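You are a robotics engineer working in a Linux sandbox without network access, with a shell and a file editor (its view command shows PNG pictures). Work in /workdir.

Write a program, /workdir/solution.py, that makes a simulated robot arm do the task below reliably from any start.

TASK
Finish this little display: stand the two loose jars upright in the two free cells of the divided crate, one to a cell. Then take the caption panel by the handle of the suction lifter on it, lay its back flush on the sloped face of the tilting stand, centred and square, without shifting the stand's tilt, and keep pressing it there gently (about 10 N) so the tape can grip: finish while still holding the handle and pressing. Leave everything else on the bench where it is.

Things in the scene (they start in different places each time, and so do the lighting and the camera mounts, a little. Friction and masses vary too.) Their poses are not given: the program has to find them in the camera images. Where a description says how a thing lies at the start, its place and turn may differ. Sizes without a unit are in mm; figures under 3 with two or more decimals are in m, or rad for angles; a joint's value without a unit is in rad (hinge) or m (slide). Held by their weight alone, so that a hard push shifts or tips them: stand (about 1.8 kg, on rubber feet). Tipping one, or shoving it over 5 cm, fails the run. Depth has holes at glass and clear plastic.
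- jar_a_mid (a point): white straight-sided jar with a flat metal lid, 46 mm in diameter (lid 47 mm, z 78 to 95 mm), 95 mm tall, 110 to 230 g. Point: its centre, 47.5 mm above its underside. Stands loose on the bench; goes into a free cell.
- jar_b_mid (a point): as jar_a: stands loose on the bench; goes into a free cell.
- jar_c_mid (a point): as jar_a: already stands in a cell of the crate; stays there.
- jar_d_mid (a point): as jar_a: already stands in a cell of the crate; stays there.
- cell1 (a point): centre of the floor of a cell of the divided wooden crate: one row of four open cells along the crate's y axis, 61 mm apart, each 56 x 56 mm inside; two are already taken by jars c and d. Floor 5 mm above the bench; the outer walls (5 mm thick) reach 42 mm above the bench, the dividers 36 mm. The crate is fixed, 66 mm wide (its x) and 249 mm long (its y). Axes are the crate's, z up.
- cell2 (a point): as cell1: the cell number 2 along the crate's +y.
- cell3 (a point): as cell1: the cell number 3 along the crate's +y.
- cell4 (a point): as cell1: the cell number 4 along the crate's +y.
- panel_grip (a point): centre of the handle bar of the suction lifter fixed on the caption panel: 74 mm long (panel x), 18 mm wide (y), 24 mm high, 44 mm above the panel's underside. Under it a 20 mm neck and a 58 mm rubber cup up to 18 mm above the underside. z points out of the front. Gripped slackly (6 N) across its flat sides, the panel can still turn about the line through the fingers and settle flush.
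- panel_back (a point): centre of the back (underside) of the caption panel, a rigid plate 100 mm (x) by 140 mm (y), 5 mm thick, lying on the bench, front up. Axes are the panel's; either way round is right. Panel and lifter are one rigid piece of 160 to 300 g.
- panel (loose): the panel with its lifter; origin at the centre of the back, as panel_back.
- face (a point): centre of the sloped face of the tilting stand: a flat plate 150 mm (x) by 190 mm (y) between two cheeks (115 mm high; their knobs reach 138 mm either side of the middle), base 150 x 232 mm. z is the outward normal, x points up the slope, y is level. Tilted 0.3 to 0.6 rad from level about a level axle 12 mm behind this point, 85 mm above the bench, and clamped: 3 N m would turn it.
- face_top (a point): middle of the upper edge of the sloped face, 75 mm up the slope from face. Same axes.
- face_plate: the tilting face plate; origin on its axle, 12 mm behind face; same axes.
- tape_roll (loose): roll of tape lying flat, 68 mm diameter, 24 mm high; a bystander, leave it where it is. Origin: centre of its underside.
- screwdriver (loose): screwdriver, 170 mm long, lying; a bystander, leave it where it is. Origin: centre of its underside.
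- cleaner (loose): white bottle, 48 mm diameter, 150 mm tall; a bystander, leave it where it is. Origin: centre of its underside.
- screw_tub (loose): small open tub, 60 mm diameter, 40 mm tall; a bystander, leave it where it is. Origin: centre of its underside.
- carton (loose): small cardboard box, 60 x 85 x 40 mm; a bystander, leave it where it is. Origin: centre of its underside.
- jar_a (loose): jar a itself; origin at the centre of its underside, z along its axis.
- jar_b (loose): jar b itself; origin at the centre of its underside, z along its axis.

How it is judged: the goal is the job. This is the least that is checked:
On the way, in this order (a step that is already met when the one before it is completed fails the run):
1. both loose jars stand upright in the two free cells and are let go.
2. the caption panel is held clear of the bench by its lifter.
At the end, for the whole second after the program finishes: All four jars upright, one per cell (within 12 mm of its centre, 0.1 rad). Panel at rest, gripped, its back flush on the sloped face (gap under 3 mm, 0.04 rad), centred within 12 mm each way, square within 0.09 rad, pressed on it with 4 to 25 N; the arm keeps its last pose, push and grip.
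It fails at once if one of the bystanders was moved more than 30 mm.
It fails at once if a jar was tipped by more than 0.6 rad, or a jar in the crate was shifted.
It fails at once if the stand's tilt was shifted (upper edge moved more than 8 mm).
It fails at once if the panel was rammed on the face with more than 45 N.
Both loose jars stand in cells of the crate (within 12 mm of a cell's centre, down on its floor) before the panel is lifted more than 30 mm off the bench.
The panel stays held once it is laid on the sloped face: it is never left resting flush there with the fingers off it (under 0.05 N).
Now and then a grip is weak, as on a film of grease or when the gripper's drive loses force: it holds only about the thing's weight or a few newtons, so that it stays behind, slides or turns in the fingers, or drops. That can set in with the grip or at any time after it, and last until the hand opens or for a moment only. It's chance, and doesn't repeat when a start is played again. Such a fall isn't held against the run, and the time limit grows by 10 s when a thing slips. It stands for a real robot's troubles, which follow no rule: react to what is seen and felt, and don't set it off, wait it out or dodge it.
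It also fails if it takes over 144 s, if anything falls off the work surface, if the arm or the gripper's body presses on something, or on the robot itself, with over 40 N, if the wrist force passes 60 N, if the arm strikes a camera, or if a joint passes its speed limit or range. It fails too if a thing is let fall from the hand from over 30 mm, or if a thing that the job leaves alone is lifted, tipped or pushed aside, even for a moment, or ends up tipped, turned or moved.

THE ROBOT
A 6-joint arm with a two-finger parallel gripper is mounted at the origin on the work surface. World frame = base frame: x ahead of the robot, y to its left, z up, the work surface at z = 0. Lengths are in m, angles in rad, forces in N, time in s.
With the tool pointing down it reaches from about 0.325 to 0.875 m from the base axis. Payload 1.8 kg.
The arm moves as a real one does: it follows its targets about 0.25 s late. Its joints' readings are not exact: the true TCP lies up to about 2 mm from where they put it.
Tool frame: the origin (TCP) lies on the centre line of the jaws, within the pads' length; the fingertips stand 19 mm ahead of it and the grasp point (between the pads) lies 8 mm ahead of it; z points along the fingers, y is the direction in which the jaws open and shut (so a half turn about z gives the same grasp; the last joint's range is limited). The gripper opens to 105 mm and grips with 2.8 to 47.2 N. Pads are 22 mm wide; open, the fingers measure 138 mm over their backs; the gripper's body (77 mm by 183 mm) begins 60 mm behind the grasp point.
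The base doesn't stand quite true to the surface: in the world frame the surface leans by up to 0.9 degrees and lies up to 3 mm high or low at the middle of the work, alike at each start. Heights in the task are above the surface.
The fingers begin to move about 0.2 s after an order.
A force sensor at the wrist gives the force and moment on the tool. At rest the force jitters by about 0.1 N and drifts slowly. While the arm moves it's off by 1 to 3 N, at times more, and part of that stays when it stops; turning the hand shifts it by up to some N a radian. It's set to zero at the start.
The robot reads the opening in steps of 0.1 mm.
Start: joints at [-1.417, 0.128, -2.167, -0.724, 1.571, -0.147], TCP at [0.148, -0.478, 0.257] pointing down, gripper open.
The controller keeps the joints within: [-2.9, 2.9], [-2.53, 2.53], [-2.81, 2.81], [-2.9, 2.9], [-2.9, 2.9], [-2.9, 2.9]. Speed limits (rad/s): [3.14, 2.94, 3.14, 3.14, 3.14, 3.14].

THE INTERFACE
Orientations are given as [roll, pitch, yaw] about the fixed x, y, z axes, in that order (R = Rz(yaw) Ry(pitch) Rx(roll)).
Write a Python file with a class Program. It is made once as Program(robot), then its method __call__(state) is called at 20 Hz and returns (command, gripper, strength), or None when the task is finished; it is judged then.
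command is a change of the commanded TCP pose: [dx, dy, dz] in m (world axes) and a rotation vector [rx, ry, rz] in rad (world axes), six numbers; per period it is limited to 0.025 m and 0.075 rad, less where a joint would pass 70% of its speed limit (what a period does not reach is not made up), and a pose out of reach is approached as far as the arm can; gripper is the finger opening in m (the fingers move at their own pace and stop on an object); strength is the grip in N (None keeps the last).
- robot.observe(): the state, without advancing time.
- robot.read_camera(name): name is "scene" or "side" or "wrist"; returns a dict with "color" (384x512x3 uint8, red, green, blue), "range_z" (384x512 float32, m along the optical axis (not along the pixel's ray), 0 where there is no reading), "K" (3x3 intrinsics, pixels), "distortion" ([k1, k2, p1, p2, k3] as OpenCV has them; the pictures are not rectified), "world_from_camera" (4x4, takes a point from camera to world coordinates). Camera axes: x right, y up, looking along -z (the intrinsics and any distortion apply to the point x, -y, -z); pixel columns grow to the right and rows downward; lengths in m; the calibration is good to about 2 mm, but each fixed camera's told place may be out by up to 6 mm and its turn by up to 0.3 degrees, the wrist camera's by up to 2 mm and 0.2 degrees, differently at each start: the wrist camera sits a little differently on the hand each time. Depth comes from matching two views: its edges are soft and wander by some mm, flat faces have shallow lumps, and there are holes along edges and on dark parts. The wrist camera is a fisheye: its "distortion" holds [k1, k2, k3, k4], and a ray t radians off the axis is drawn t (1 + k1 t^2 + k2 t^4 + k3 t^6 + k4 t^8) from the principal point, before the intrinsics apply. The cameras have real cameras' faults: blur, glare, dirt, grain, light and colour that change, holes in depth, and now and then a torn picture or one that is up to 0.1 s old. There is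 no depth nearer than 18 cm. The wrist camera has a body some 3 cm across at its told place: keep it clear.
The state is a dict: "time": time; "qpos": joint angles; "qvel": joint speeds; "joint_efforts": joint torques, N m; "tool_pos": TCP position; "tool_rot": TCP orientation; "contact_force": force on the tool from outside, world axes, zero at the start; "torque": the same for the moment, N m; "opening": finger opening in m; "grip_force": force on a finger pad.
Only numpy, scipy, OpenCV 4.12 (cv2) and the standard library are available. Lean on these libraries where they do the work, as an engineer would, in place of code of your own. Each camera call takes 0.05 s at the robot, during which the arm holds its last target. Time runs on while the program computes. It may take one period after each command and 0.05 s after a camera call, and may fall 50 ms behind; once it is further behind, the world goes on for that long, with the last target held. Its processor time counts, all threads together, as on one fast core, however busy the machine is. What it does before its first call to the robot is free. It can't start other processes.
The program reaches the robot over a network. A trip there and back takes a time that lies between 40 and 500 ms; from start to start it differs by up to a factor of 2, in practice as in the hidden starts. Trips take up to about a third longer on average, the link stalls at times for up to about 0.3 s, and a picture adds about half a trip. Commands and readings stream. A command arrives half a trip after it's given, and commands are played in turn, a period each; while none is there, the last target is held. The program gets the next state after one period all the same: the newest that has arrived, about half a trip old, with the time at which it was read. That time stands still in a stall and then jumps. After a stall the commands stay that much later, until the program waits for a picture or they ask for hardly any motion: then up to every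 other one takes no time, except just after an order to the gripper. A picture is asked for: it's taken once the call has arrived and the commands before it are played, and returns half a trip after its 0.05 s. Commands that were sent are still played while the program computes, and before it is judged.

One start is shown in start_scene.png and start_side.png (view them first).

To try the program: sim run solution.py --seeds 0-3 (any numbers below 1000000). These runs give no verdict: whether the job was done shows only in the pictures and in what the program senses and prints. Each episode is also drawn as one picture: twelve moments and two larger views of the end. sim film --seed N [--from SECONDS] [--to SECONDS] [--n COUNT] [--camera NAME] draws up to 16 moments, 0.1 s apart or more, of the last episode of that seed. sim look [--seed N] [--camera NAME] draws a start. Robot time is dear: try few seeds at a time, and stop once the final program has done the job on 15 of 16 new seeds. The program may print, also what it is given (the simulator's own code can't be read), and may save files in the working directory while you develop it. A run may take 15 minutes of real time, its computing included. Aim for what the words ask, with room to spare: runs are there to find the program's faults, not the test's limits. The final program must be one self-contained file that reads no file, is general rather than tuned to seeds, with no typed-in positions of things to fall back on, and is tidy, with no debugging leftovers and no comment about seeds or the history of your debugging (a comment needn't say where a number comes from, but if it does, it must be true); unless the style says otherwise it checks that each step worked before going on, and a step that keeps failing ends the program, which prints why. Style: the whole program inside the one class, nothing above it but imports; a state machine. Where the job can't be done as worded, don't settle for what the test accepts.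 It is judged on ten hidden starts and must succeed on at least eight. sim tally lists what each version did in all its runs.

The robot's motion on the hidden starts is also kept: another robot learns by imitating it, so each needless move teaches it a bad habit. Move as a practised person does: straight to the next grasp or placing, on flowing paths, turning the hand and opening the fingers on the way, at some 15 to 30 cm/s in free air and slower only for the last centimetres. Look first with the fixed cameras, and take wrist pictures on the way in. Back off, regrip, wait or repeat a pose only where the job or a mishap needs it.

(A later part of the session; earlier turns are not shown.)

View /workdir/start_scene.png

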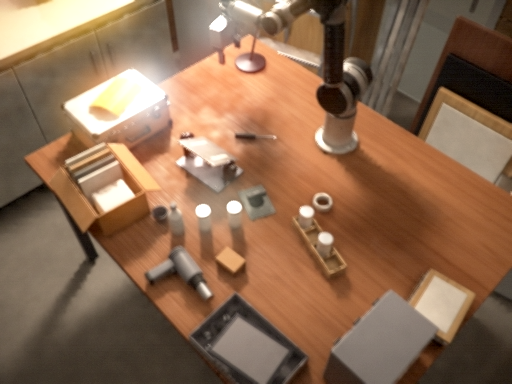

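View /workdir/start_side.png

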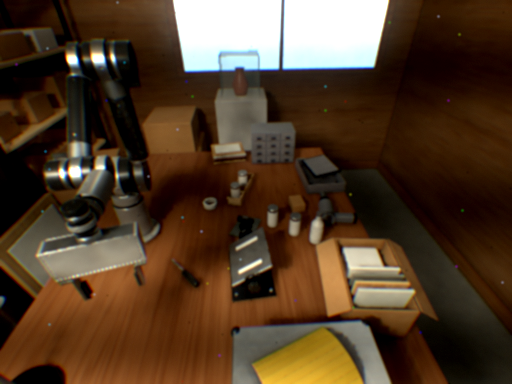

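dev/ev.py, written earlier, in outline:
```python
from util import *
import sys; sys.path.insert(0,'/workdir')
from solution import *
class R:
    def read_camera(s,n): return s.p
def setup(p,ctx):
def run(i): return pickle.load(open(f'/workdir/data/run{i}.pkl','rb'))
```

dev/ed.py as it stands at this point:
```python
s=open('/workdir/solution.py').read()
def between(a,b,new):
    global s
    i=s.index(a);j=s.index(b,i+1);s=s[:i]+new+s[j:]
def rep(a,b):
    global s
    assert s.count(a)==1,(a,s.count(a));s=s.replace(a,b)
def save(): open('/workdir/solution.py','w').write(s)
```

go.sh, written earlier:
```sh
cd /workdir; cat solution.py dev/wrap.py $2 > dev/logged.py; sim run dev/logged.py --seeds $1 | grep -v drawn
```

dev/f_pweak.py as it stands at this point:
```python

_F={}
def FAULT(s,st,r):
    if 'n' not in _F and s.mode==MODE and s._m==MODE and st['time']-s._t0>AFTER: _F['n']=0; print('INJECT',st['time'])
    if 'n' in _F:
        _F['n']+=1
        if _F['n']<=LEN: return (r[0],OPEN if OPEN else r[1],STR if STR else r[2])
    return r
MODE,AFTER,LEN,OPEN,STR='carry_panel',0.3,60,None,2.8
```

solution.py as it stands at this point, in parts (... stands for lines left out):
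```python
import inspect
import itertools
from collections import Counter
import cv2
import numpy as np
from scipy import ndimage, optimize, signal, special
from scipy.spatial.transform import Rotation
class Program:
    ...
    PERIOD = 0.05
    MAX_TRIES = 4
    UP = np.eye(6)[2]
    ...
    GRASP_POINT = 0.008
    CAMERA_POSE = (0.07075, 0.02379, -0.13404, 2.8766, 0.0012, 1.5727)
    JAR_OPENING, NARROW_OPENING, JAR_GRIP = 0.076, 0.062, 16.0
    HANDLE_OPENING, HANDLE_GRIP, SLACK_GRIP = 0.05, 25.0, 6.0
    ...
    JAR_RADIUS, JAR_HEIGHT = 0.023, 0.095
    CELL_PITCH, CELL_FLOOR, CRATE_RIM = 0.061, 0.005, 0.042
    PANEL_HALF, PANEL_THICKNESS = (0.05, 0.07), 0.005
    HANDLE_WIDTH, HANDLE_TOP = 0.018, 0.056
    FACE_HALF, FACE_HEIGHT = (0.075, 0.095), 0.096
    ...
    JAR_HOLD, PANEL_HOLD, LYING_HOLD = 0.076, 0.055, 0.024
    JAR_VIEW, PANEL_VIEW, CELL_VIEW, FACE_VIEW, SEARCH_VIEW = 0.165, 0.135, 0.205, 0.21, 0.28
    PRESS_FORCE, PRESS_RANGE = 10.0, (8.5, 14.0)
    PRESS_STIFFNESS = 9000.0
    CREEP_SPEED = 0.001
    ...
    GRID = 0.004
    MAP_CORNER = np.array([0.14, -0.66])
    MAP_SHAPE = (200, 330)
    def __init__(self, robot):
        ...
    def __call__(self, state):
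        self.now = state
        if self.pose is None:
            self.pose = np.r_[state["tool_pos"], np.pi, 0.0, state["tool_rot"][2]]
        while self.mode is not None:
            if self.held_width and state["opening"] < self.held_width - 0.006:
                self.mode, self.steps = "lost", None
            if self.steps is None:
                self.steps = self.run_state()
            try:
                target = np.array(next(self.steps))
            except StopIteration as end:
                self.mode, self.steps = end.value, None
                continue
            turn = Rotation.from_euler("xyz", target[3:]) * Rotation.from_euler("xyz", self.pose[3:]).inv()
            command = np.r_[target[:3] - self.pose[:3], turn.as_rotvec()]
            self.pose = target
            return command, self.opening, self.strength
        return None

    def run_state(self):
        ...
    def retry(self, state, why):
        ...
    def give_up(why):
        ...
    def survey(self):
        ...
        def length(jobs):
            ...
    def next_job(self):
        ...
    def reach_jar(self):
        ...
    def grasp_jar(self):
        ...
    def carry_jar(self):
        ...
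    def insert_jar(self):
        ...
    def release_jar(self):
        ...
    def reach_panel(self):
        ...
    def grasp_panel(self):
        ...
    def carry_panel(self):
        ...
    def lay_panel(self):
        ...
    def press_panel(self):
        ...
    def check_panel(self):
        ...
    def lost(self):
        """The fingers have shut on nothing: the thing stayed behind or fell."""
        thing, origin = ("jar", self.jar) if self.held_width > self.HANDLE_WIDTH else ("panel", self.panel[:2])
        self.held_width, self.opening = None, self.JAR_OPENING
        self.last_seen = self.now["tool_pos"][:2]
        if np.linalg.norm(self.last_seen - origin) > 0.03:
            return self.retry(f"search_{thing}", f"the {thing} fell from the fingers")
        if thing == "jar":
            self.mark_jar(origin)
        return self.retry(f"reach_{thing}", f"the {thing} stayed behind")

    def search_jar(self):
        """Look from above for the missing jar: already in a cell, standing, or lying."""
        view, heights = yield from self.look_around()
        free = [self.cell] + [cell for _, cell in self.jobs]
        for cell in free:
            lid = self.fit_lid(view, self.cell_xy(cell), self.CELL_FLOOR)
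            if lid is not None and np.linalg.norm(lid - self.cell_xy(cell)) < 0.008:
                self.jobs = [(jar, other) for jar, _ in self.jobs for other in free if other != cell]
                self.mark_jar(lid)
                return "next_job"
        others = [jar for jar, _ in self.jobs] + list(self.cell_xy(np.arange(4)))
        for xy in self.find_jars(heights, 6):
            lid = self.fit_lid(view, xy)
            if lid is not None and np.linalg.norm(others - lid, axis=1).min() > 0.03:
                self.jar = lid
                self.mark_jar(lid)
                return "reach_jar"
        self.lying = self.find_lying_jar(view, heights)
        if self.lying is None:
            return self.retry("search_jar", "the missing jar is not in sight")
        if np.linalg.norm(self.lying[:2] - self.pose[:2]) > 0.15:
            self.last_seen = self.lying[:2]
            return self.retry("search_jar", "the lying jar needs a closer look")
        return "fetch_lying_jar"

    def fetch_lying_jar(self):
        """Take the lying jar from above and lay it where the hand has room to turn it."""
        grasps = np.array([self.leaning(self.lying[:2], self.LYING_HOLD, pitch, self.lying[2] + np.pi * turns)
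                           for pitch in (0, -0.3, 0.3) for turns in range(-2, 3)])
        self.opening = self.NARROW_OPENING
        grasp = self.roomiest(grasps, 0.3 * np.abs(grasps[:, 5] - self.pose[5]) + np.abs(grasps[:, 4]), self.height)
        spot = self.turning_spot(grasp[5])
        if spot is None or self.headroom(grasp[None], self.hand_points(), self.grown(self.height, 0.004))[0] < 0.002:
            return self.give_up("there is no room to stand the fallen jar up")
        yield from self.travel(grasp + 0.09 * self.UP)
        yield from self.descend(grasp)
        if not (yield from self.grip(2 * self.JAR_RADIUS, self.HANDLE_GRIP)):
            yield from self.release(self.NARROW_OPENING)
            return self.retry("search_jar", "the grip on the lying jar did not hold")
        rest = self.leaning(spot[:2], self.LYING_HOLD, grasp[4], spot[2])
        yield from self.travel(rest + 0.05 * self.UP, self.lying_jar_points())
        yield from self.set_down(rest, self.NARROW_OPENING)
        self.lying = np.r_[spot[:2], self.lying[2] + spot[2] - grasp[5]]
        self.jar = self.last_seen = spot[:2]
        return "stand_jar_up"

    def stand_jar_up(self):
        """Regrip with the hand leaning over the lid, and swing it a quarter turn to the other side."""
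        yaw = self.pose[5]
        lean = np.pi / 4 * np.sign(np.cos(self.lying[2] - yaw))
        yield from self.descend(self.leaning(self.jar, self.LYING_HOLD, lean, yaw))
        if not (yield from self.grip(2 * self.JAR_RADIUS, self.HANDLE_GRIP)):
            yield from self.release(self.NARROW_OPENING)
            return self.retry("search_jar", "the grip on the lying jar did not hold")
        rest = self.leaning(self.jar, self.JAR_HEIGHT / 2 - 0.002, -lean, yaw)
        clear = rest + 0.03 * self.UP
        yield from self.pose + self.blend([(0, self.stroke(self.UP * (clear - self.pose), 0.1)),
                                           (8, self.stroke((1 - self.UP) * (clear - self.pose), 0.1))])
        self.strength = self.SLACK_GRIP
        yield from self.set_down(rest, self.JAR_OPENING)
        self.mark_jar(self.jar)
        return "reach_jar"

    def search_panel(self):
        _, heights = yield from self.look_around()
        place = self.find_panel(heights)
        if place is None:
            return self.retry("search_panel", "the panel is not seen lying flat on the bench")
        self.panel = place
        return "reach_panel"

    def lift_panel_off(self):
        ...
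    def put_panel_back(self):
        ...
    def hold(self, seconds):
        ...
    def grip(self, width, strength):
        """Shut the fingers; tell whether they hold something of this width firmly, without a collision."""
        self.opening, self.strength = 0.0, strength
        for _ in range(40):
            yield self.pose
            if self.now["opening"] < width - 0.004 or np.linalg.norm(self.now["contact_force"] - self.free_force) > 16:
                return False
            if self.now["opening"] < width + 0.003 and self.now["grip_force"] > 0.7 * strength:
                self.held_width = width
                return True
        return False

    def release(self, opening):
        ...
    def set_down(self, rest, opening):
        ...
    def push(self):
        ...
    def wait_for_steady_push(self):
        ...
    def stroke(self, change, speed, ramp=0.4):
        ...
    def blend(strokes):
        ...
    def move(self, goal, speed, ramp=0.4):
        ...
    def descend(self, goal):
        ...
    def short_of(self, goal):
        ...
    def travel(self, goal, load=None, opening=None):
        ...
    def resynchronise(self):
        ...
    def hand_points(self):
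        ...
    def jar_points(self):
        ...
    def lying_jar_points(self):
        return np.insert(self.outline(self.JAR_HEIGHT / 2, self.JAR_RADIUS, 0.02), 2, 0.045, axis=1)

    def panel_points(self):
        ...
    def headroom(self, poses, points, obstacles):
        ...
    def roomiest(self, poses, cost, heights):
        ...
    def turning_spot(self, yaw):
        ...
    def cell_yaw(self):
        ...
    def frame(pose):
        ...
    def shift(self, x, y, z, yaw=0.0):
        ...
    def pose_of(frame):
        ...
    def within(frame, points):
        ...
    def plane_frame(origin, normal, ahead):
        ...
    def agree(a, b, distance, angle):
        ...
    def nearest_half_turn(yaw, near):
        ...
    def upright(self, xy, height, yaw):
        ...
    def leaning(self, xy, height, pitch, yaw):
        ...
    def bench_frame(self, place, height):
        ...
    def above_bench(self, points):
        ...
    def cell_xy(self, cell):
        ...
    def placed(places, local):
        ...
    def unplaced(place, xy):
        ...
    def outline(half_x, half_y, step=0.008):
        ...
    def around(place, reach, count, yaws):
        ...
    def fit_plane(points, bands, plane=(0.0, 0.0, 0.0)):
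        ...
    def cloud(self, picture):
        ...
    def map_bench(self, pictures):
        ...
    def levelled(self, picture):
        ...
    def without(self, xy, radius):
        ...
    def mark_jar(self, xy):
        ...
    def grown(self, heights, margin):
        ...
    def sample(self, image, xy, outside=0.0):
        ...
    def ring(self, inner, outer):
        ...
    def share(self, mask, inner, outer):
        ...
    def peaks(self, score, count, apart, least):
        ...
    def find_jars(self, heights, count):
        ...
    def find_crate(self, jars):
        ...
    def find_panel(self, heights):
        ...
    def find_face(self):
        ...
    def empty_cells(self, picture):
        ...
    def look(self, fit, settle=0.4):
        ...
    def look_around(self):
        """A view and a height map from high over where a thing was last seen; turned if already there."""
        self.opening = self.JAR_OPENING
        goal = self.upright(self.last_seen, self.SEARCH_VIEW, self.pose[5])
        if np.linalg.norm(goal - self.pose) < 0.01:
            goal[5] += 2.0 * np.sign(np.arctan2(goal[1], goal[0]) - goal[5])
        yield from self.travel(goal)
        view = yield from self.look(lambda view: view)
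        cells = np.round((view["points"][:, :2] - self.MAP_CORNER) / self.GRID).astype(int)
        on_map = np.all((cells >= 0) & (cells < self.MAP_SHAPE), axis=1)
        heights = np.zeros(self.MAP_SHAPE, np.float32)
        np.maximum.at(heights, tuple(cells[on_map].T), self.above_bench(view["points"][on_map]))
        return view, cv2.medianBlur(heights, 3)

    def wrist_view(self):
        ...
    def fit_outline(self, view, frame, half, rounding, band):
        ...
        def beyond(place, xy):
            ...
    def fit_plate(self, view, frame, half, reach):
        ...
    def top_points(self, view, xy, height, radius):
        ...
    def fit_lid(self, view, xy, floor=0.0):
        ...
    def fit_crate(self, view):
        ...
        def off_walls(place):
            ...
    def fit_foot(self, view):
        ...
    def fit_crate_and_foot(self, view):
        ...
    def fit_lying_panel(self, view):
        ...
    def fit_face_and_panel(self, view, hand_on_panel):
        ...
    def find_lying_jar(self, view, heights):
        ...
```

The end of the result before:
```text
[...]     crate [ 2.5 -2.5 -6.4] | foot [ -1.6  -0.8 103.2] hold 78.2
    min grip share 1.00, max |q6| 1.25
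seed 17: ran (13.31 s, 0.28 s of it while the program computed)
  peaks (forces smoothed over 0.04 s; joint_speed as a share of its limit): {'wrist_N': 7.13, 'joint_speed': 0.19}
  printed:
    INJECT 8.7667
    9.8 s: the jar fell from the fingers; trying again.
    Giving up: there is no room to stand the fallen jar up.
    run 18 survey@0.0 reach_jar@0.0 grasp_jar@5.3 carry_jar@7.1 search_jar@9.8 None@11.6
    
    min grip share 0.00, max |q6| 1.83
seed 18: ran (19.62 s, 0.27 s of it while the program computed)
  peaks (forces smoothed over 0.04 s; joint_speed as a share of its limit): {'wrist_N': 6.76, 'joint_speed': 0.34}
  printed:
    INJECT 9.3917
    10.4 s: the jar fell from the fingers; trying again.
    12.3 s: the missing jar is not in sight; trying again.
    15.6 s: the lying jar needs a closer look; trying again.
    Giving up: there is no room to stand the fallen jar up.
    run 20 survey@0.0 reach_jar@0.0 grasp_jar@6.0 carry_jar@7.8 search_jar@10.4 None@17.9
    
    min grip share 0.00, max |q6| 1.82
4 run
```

```bash
cd /workdir/dev; cat > v9.py <<'E'
from ev import *
ims=[]
for i in map(int,sys.argv[1:]):
    log,pics=run(i)
    for n,m,t,p,c in [x for x in pics if x[1].startswith('search')][:2]:
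        P=setup(p,c);v=P.wrist_view();P.opening=.062
        cells=np.round((v["points"][:,:2]-P.MAP_CORNER)/P.GRID).astype(int);on=np.all((cells>=0)&(cells<P.MAP_SHAPE),axis=1);h=np.zeros(P.MAP_SHAPE,'f');np.maximum.at(h,tuple(cells[on].T),P.above_bench(v['points'][on]));h=cv2.medianBlur(h,3)
        cm=lambda h:cv2.resize(cv2.applyColorMap(np.clip(h/.14*255,0,255).astype('u1'),cv2.COLORMAP_TURBO),(634,384))
        ims.append(np.hstack([p['color'][...,::-1],cm(h),cm(P.height)]))
        L=P.find_lying_jar(v,h);print(i,L)
        if L is not None:
            g=np.array([P.leaning(L[:2],P.LYING_HOLD,a,L[2]+np.pi*k) for a in(0,-.3,.3) for k in(0,1)])
            H=P.hand_points();print(P.headroom(g,H[:8],P.grown(P.height,.004))*1000,P.headroom(g,H[8:],P.grown(P.height,.004))*1000,P.turning_spot(-1))
cv2.imwrite('/workdir/pics/w.png',np.vstack(ims))
E
python3 v9.py 21 19 18 20
```

View /workdir/pics/w.png

```text
21 None
21 None
19 [ 0.3 -0.3  1.3]
[9.8 9.8 6.  9.9 9.9 6. ] [-16.4 -16.4 -15.3 -15.4 -15.4 -15.3] [ 0.4  0.1 -1.3]
18 [0.5 0.3 2.7]
[-14.9 -14.9 -17.  -11.7 -11.7 -17. ] [51.2 51.2 41.  43.1 43.1 41. ] [ 0.4  0.3 -0.9]
20 None
20 [ 0.6 -0.1  1.3]
[-63.5 -63.5 -21.4 -65.3 -65.3 -21.4] [-11.2 -11.2 -22.2   0.7   0.7 -22.2] [ 0.5 -0.2 -1.9]
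```

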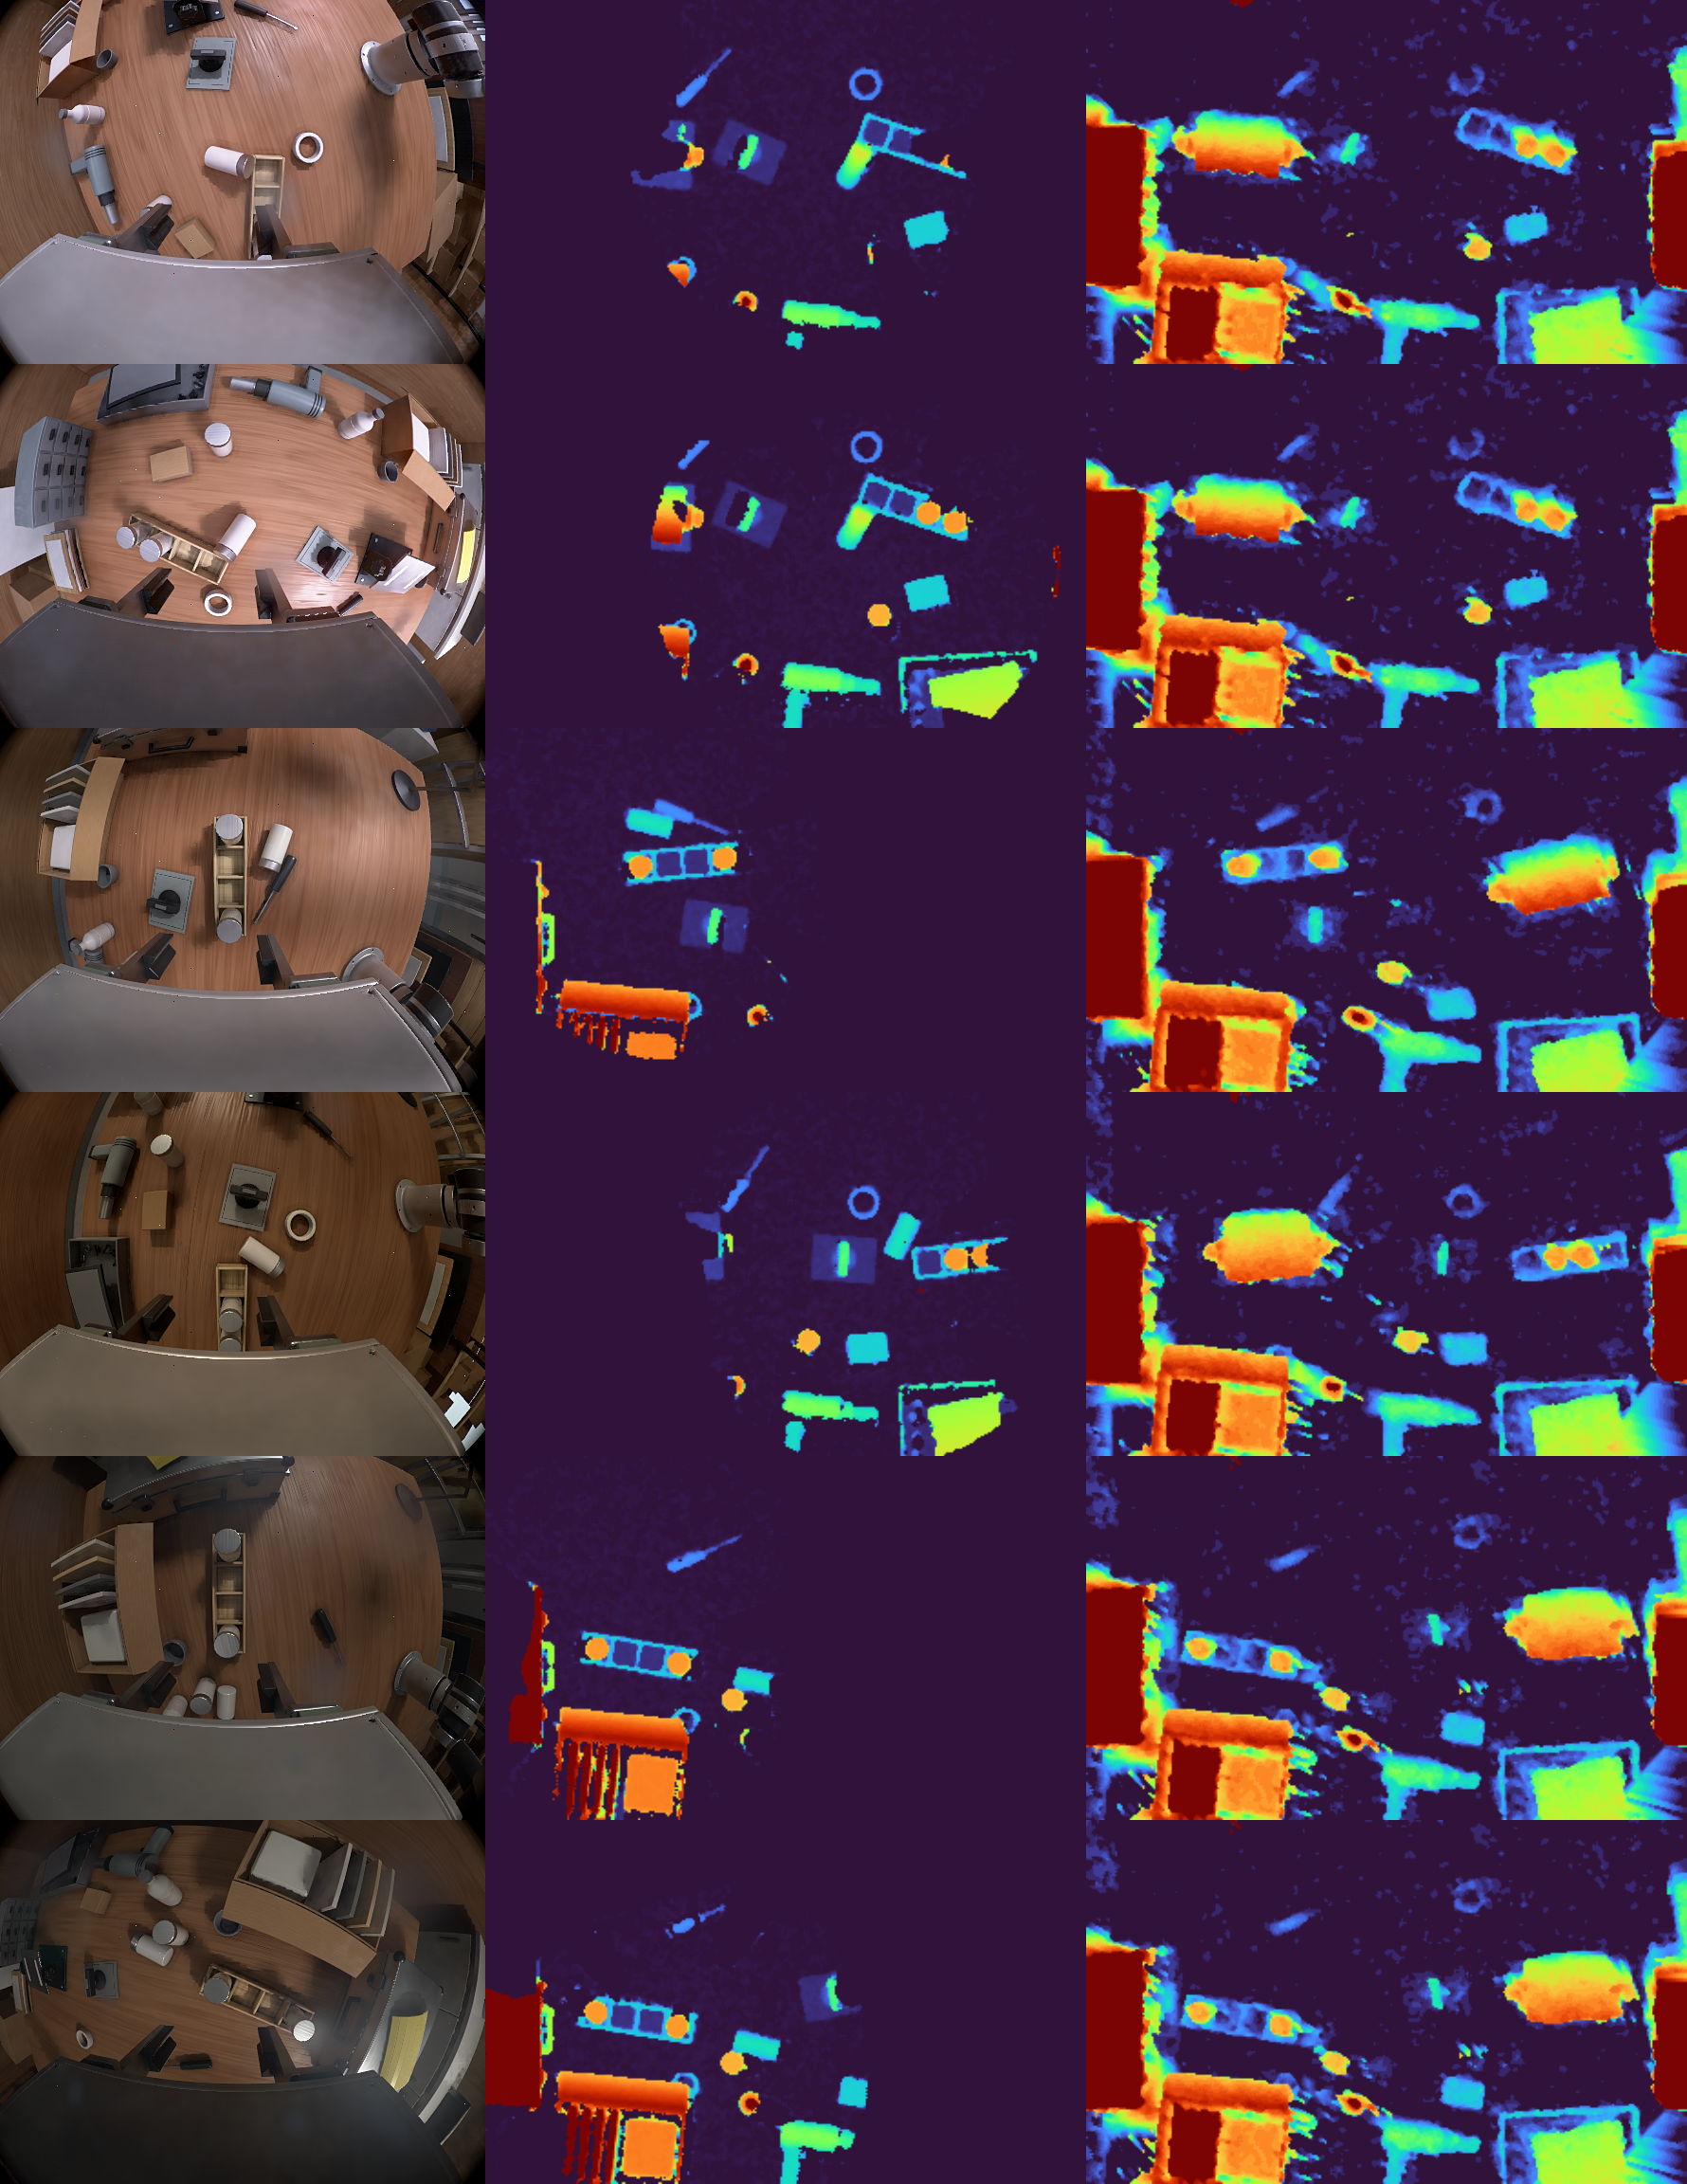

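```bash
cd /workdir/dev; python3 - <<'E'
from ed import *
rep('''        while self.mode is not None:
''','''        if self.held_width and state["grip_force"] > 0.5:
            self.last_seen = state["tool_pos"][:2]
        while self.mode is not None:
''')
rep('''        self.last_seen = self.now["tool_pos"][:2]
''','')
rep('''                self.held_width = width
''','''                self.held_width, self.last_seen = width, self.now["tool_pos"][:2]
''')
rep('''        return view, cv2.medianBlur(heights, 3)
''','''        seen = np.zeros(self.MAP_SHAPE, bool)
        seen[tuple(cells[on_map].T)] = True
        self.height[seen & (heights < 0.01)] = 0.0
        return view, cv2.medianBlur(heights, 3)
''')
rep('''        return "fetch_lying_jar"
''','''        beside = np.any(np.abs(self.unplaced(self.lying, self.map_xy)) > (0.053, 0.028), axis=-1)
        self.height = np.maximum(self.height, heights) * beside
        return "fetch_lying_jar"
''')
between('        grasps = np.array([self.leaning(self.lying','        spot = self.turning_spot','''        self.opening = self.NARROW_OPENING
        holds = self.placed(self.lying, np.outer([0, -0.015, 0.015, -0.03, 0.03], [1, 0]))
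        grasps = np.array([self.leaning(xy, self.LYING_HOLD, pitch, self.lying[2] + np.pi * turns)
                           for xy in holds for pitch in (0, -0.3, 0.3) for turns in range(-2, 3)])
        grasp = self.roomiest(grasps, 0.3 * np.abs(grasps[:, 5] - self.pose[5]) + np.abs(grasps[:, 4]), self.height)
''')
rep('''        rest = self.leaning(spot[:2], self.LYING_HOLD, grasp[4], spot[2])
''','''        laid = np.r_[spot[:2], self.lying[2] + spot[2] - grasp[5]]
        xy = self.placed(laid, self.unplaced(self.lying, grasp[None, :2]))[0]
        rest = self.upright(xy, self.above_bench(grasp[:3]), spot[2]) + [0, 0, 0, 0, grasp[4], 0]
''')
rep('''        self.lying = np.r_[spot[:2], self.lying[2] + spot[2] - grasp[5]]
        self.jar = self.last_seen = spot[:2]
''','''        self.lying, self.jar = laid, laid[:2]
''')
rep('''        yield from self.descend(self.leaning(self.jar, self.LYING_HOLD, lean, yaw))
''','''        yield from self.descend(self.leaning(self.jar, self.LYING_HOLD, lean, yaw))
''')
rep('self.outline(self.JAR_HEIGHT / 2, self.JAR_RADIUS, 0.02)','self.outline(0.08, self.JAR_RADIUS, 0.02)')
rep('self.grown(self.height, 0.004))[0] < 0.002','self.height)[0] < 0.002')
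save()
E
cd ..; sed "s/1.6,5/1.2,5/" dev/f_drop.py > dev/f_drop2.py; bash dev/go.sh 17-18 dev/f_drop.py; bash dev/go.sh 19-20 dev/f_drop2.py
```

```text
seed 17: ran (16.92 s, 0.25 s of it while the program computed)
  peaks (forces smoothed over 0.04 s; joint_speed as a share of its limit): {'wrist_N': 7.05, 'joint_speed': 0.34}
  printed:
    INJECT 8.675
    9.7 s: the jar fell from the fingers; trying again.
    11.9 s: the missing jar is not in sight; trying again.
    Giving up: there is no room to stand the fallen jar up.
    run 22 survey@0.0 reach_jar@0.0 grasp_jar@5.3 carry_jar@7.0 search_jar@9.7 None@15.2
    
    min grip share 0.00, max |q6| 1.83
seed 18: ran (60.48 s, 0.18 s of it while the program computed)
  peaks (forces smoothed over 0.04 s; joint_speed as a share of its limit): {'wrist_N': 7.7, 'joint_speed': 0.34}
  printed:
    INJECT 9.3
    10.3 s: the jar fell from the fingers; trying again.
    Done: the panel is pressed on the face with 10.0 N.
    run 23 survey@0.0 reach_jar@0.0 grasp_jar@6.0 carry_jar@7.7 search_jar@10.3 fetch_lying_jar@12.5 stand_jar_up@19.8 reach_jar@25.4 grasp_jar@27.8 carry_jar@29.6 insert_jar@32.0 release_jar@34.1 reach_jar@34.8 grasp_jar@37.4 carry_jar@39.2 insert_jar@42.2 release_jar@44.2 reach_panel@44.9 grasp_panel@48.6 carry_panel@50.4 lay_panel@53.5 press_panel@57.2 check_panel@58.1 None@58.8
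    crate [ 1.4 -2.9 -0.9] | foot [-2.6  0.1 78.2] hold 78.2 | crate [-0.  -0.   2.7] | foot [-2.3  0.2 78.4] hold 78.4 | face [-1.1 -3.6  4.7  1.7  9.1 -8.6] | carry_panel [-1.9  0.1 -2.9  2.3 -5.3  4. ] | check_panel [ 1.7 -0.4 -0.5  0.2 -0.6 -4.5]
    min grip share 0.00, max |q6| 1.86
2 run
seed 19: ran (61.81 s, 0.24 s of it while the program computed)
  peaks (forces smoothed over 0.04 s; joint_speed as a share of its limit): {'wrist_N': 8.71, 'joint_speed': 0.46}
  printed:
    INJECT 8.4167
    9.4 s: the jar fell from the fingers; trying again.
    Done: the panel is pressed on the face with 9.7 N.
    run 25 survey@0.0 reach_jar@0.0 grasp_jar@5.5 carry_jar@7.2 search_jar@9.4 fetch_lying_jar@12.0 stand_jar_up@19.1 reach_jar@24.9 grasp_jar@27.2 carry_jar@29.0 insert_jar@32.1 release_jar@34.2 reach_jar@34.8 grasp_jar@38.4 carry_jar@40.2 insert_jar@43.6 release_jar@45.6 reach_panel@46.2 grasp_panel@49.4 carry_panel@51.1 lay_panel@54.8 press_panel@58.6 check_panel@59.5 None@60.1
    crate [  9.2   5.5 -40. ] | foot [-2.3 -0.9 78.4] hold 78.4 | crate [ 0.   0.4 -1.8] | foot [-2.  -0.8 78.5] hold 78.5 | face [  6.9   3.9  -3.6  -7.2  42.3 -20.4] | carry_panel [-0.5  1.5 -2.2  6.5 -5.9  2. ] | check_panel [ 1.5 -0.4 -0.8  0.6 -2.3 -5.4]
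    min grip share 0.00, max |q6| 1.94
seed 20: ran (24.21 s, 0.18 s of it while the program computed)
  peaks (forces smoothed over 0.04 s; joint_speed as a share of its limit): {'wrist_N': 6.93, 'joint_speed': 0.34}
  printed:
    INJECT 8.6417
    9.6 s: the jar fell from the fingers; trying again.
    12.4 s: the missing jar is not in sight; trying again.
    15.7 s: the missing jar is not in sight; trying again.
    19.1 s: the missing jar is not in sight; trying again.
    Giving up: the missing jar is not in sight.
    run 24 survey@0.0 reach_jar@0.0 grasp_jar@5.6 carry_jar@7.4 search_jar@9.6 None@22.5
    
    min grip share 0.00, max |q6| 1.27
2 run
```

```bash
cd /workdir/dev; python3 v9.py 22 24; ls -t ../pics | grep _19 | head -1; cp ../pics/$(ls -t ../pics | grep _19 | head -1) ../pics/f.png
```

View /workdir/pics/w.png

View /workdir/pics/f.png

```text
22 None
22 [0.5 0.3 2.6]
[-15.3 -15.3 -18.  -16.7 -16.7 -18. ] [-12.5 -12.5  -7.8 -20.2 -20.2  -7.8] [ 0.4  0.1 -1.4]
24 None
24 None
film_43_19.png
```

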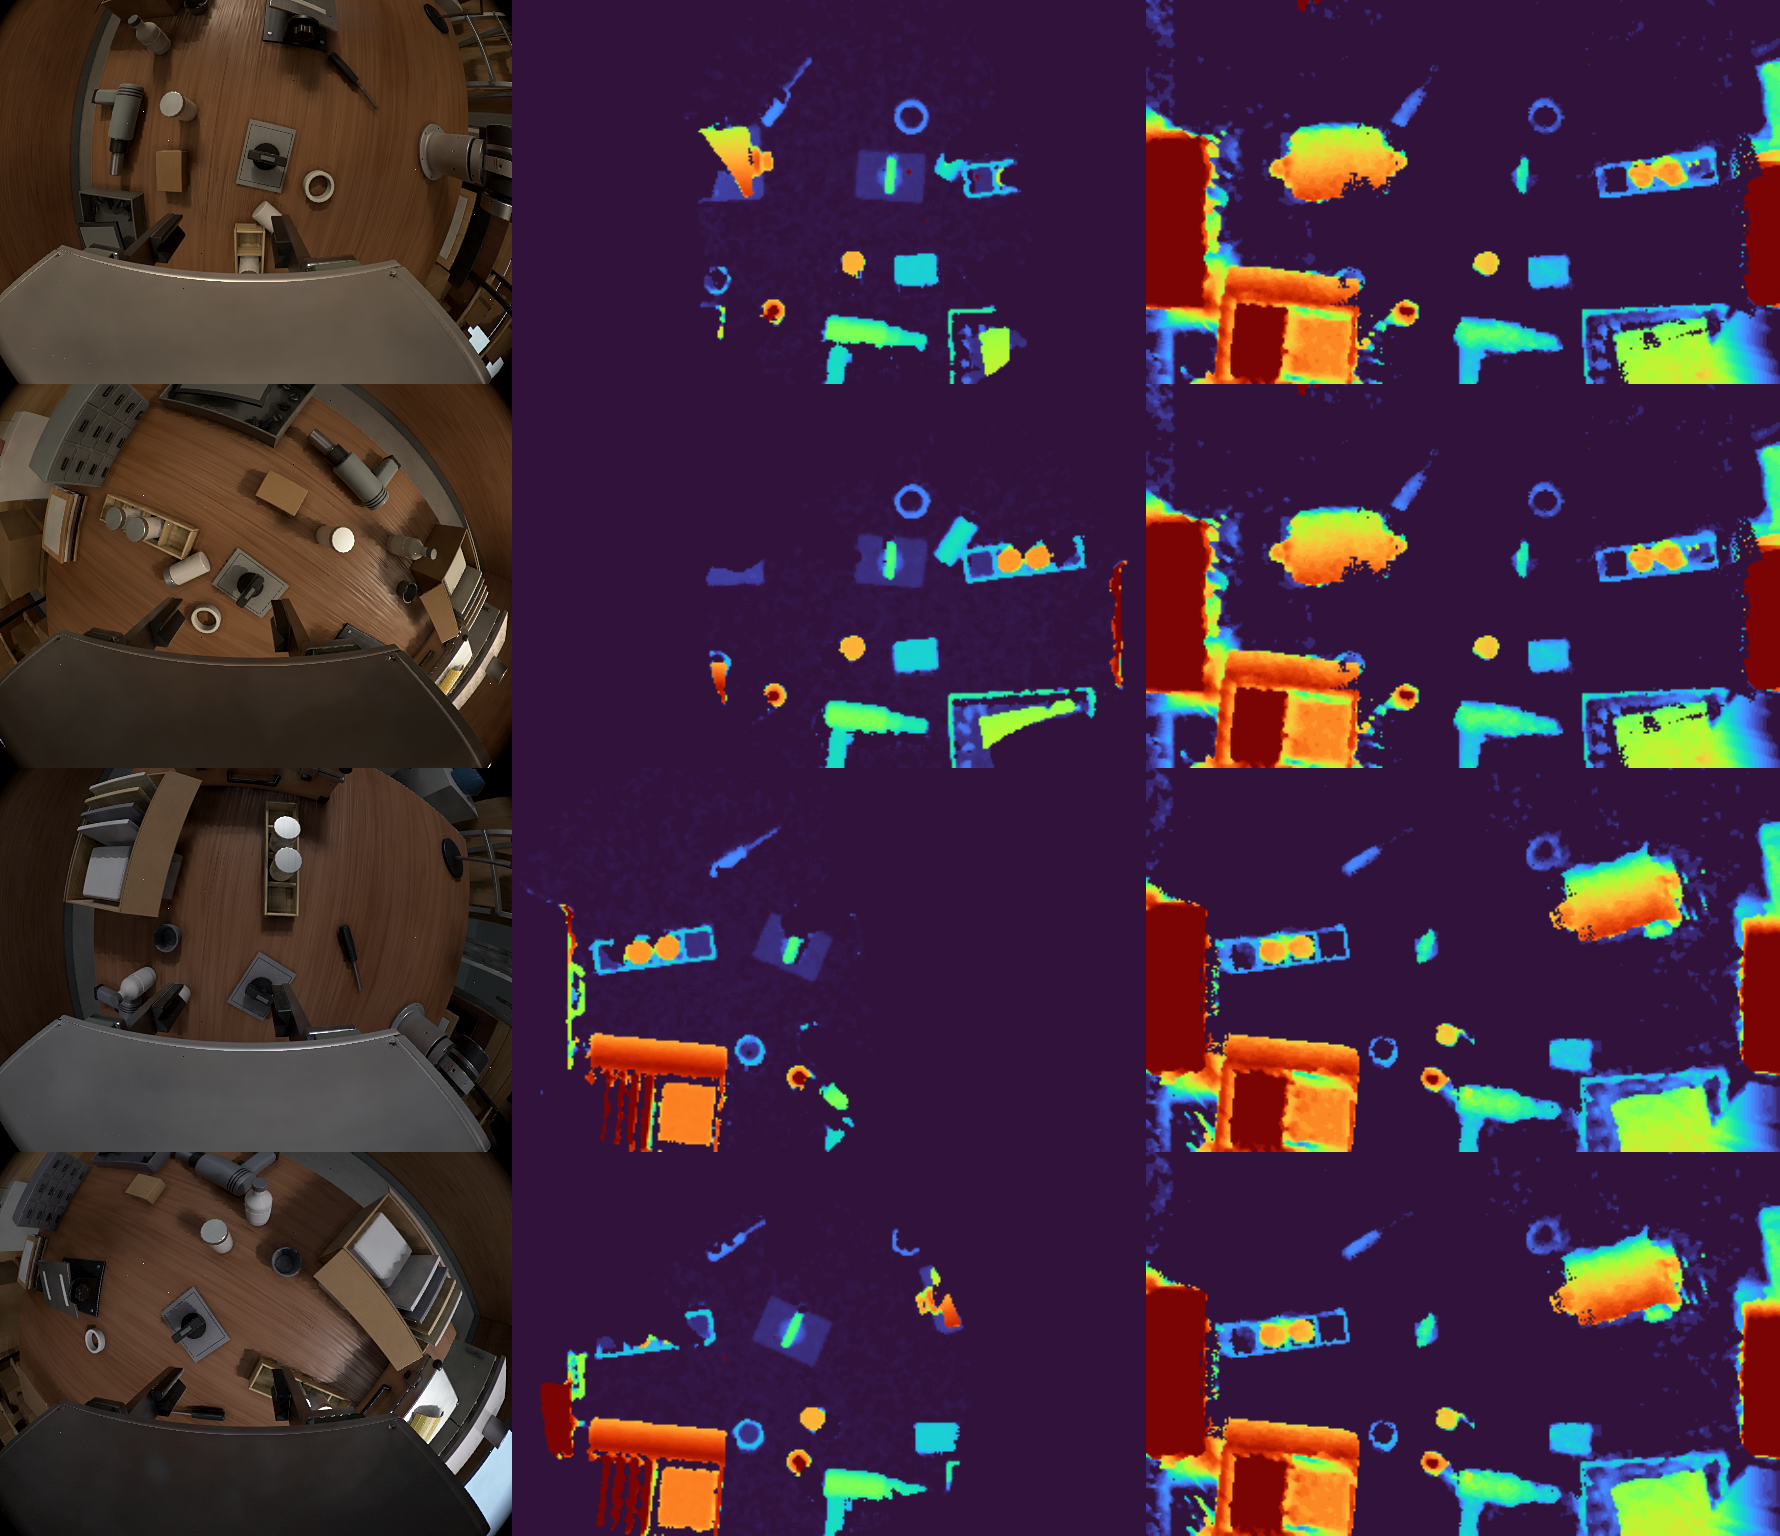

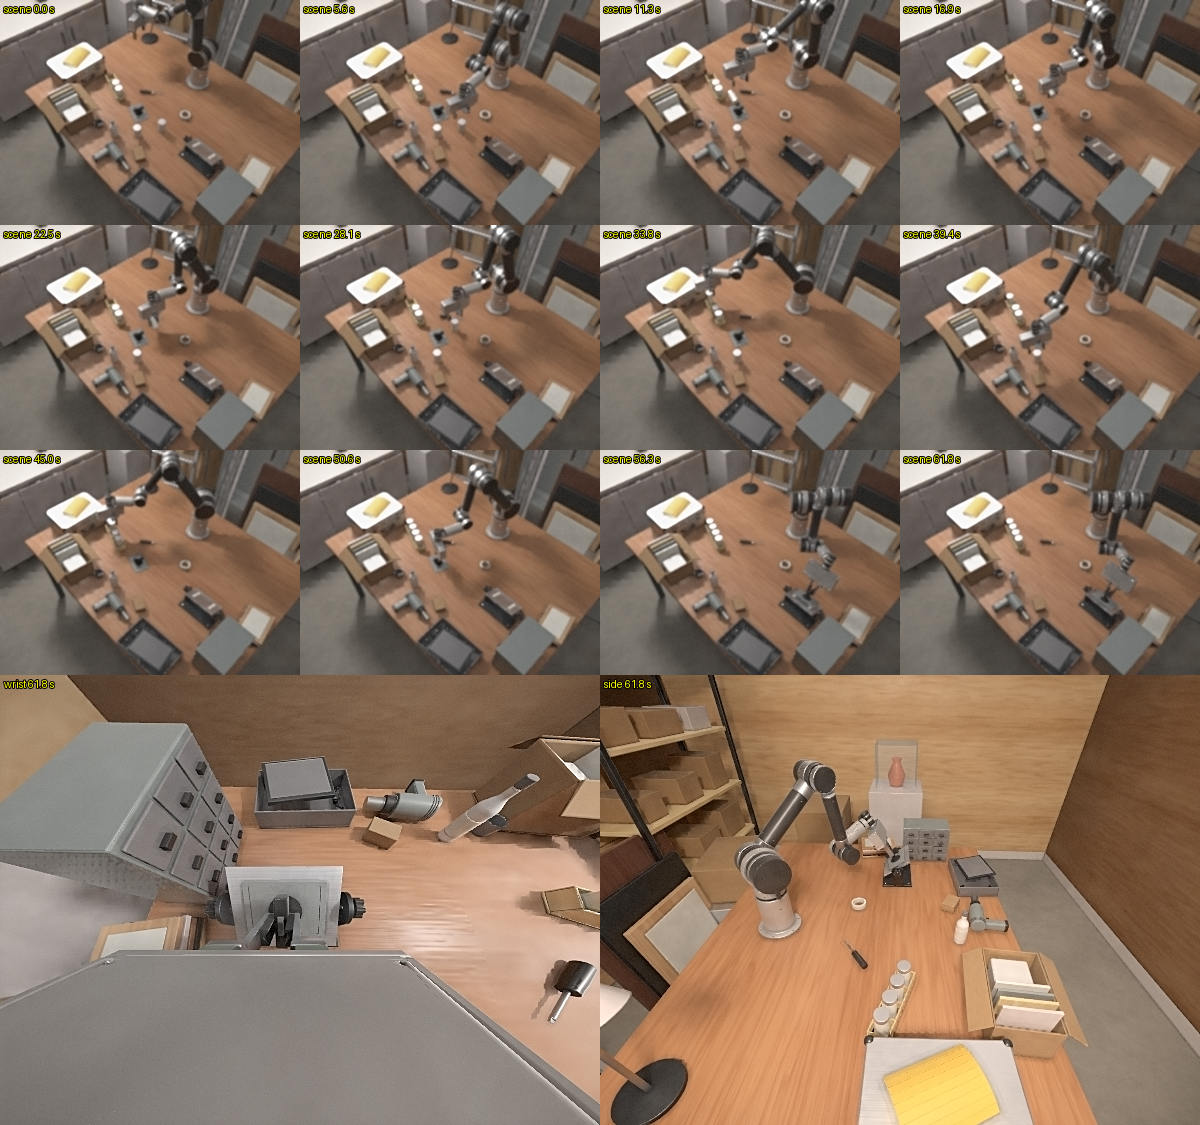

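```bash
cd /workdir/dev; python3 - <<'E'
from ed import *
rep('''        seen = np.zeros(self.MAP_SHAPE, bool)
        seen[tuple(cells[on_map].T)] = True
        self.height[seen & (heights < 0.01)] = 0.0
        return view, cv2.medianBlur(heights, 3)
''','''        return view, cv2.medianBlur(np.maximum(heights, 0), 3), np.abs(heights) < 0.01
''')
rep('heights = np.zeros(self.MAP_SHAPE, np.float32)','heights = np.full(self.MAP_SHAPE, -1.0, np.float32)')
rep('''"""A view and a height map from high over where a thing was last seen; turned if already there."""''','''"""A view from high over where a thing was last seen, its height map and where it shows bare bench.

        If the hand is there already it turns, so that the gripper hides another part of the bench.
        """''')
rep('''        view, heights = yield from self.look_around()
''','''        view, heights, bare = yield from self.look_around()
        self.height[bare & (self.height < 0.11)] = 0.0
''')
rep('_, heights = yield','_, heights, _ = yield')
save()
E
cd ..; bash dev/go.sh 21 dev/f_stay.py; bash dev/go.sh 22 dev/f_pdrop.py; bash dev/go.sh 23 dev/f_pweak.py; sed "s/'carry_panel',0.3,60/'lay_panel',0.5,400/" dev/f_pweak.py > dev/f_pweak2.py;  bash dev/go.sh 24 dev/f_pweak2.py
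```

```text
seed 21: ran (46.63 s, 0.17 s of it while the program computed)
  peaks (forces smoothed over 0.04 s; joint_speed as a share of its limit): {'wrist_N': 9.71, 'joint_speed': 0.51}
  printed:
    INJECT 7.2167
    8.6 s: the jar stayed behind; trying again.
    Done: the panel is pressed on the face with 11.6 N.
    run 26 survey@0.0 reach_jar@0.0 grasp_jar@5.3 carry_jar@7.2 reach_jar@8.6 grasp_jar@11.4 carry_jar@13.2 insert_jar@17.3 release_jar@19.5 reach_jar@20.2 grasp_jar@23.4 carry_jar@25.2 insert_jar@28.2 release_jar@30.4 reach_panel@31.1 grasp_panel@34.4 carry_panel@36.2 lay_panel@39.5 press_panel@43.1 check_panel@44.0 None@44.9
    crate [ 2.8  0.9 30.1] | foot [-2.8 -0.5 78.2] hold 78.2 | crate [0.1 0.3 0.8] | foot [-2.4 -0.  78.5] hold 78.5 | face [  7.4   0.3   1.7  -5.8 -19.7 -25.4] | carry_panel [-0.  -0.  -2.3  2.3 -6.9  5.3] | check_panel [ 1.8 -0.9 -0.6 -0.   0.3 -1.3]
    min grip share 0.00, max |q6| 2.32
1 run
seed 22: ran (46.89 s, 0.18 s of it while the program computed)
  peaks (forces smoothed over 0.04 s; joint_speed as a share of its limit): {'wrist_N': 9.93, 'joint_speed': 0.42}
  printed:
    INJECT 31.3667
    32.4 s: the panel stayed behind; trying again.
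    Done: the panel is pressed on the face with 11.6 N.
    run 27 survey@0.0 reach_jar@0.0 grasp_jar@5.2 carry_jar@7.0 insert_jar@10.5 release_jar@12.5 reach_jar@13.2 grasp_jar@17.2 carry_jar@19.0 insert_jar@23.0 release_jar@25.0 reach_panel@25.7 grasp_panel@29.2 carry_panel@30.9 reach_panel@32.4 grasp_panel@34.7 carry_panel@36.4 lay_panel@39.7 press_panel@43.5 check_panel@44.4 None@45.2
    crate [ 11.2   0.2 -28.9] | foot [-2.1  0.2 78.6] hold 78.6 | crate [-0.1 -0.1  3.2] | foot [-1.9  0.1 78.5] hold 78.5 | face [  8.7   4.3  -4.6  -4.8  12.3 -16.7] | carry_panel [-2.1 -0.1 -2.7  2.  -7.3  3. ] | check_panel [ 1.3 -0.4 -0.6 -0.4  0.8 -3.8]
    min grip share 0.00, max |q6| 2.13
1 run
seed 23: ran (38.17 s, 0.15 s of it while the program computed)
  peaks (forces smoothed over 0.04 s; joint_speed as a share of its limit): {'wrist_N': 9.29, 'joint_speed': 0.46}
  printed:
    INJECT 28.575
    Done: the panel is pressed on the face with 10.8 N.
    run 28 survey@0.0 reach_jar@0.0 grasp_jar@4.7 carry_jar@6.3 insert_jar@10.4 release_jar@12.4 reach_jar@12.9 grasp_jar@16.0 carry_jar@17.6 insert_jar@20.7 release_jar@22.6 reach_panel@23.2 grasp_panel@26.7 carry_panel@28.2 lay_panel@31.4 press_panel@35.2 check_panel@36.1 None@36.6
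    crate [ 7.8  3.5 -2.8] | foot [-2.6 -0.2 78.8] hold 78.8 | crate [ 0.5 -0.8  0.8] | foot [-2.3  0.1 78.6] hold 78.6 | face [  8.4   1.6   2.2  -0.7  -1.7 -22. ] | carry_panel [ 0.1 -0.6 -2.4 -1.2 -6.5  2.2] | check_panel [ 1.6 -0.4 -0.9  0.7 -0.  -3.2]
    min grip share 0.11, max |q6| 2.28
1 run
seed 24: ran (50.03 s, 0.16 s of it while the program computed)
  peaks (forces smoothed over 0.04 s; joint_speed as a share of its limit): {'wrist_N': 11.19, 'joint_speed': 0.41}
  printed:
    INJECT 32.4583
    Done: the panel is pressed on the face with 12.4 N.
    run 29 survey@0.0 reach_jar@0.0 grasp_jar@5.7 carry_jar@7.4 insert_jar@10.8 release_jar@12.8 reach_jar@13.5 grasp_jar@16.5 carry_jar@18.3 insert_jar@21.0 release_jar@23.2 reach_panel@23.9 grasp_panel@26.9 carry_panel@28.6 lay_panel@31.9 press_panel@34.9 check_panel@47.7 None@48.3
    crate [  1.9  -3.3 -22.6] | foot [-1.7 -1.8 78.7] hold 78.7 | crate [ 0.3 -0.1  1.4] | foot [-2.2 -2.2 78.5] hold 78.5 | face [ 10.4   5.8   1.2  -4.6  35.3 -21.3] | carry_panel [ 0.   1.9 -1.5  5.9 -7.4  1.7] | check_panel [ 1.6 -0.3  0.  -0.7 -1.3 -2.7]
    min grip share 0.11, max |q6| 1.45
1 run
```

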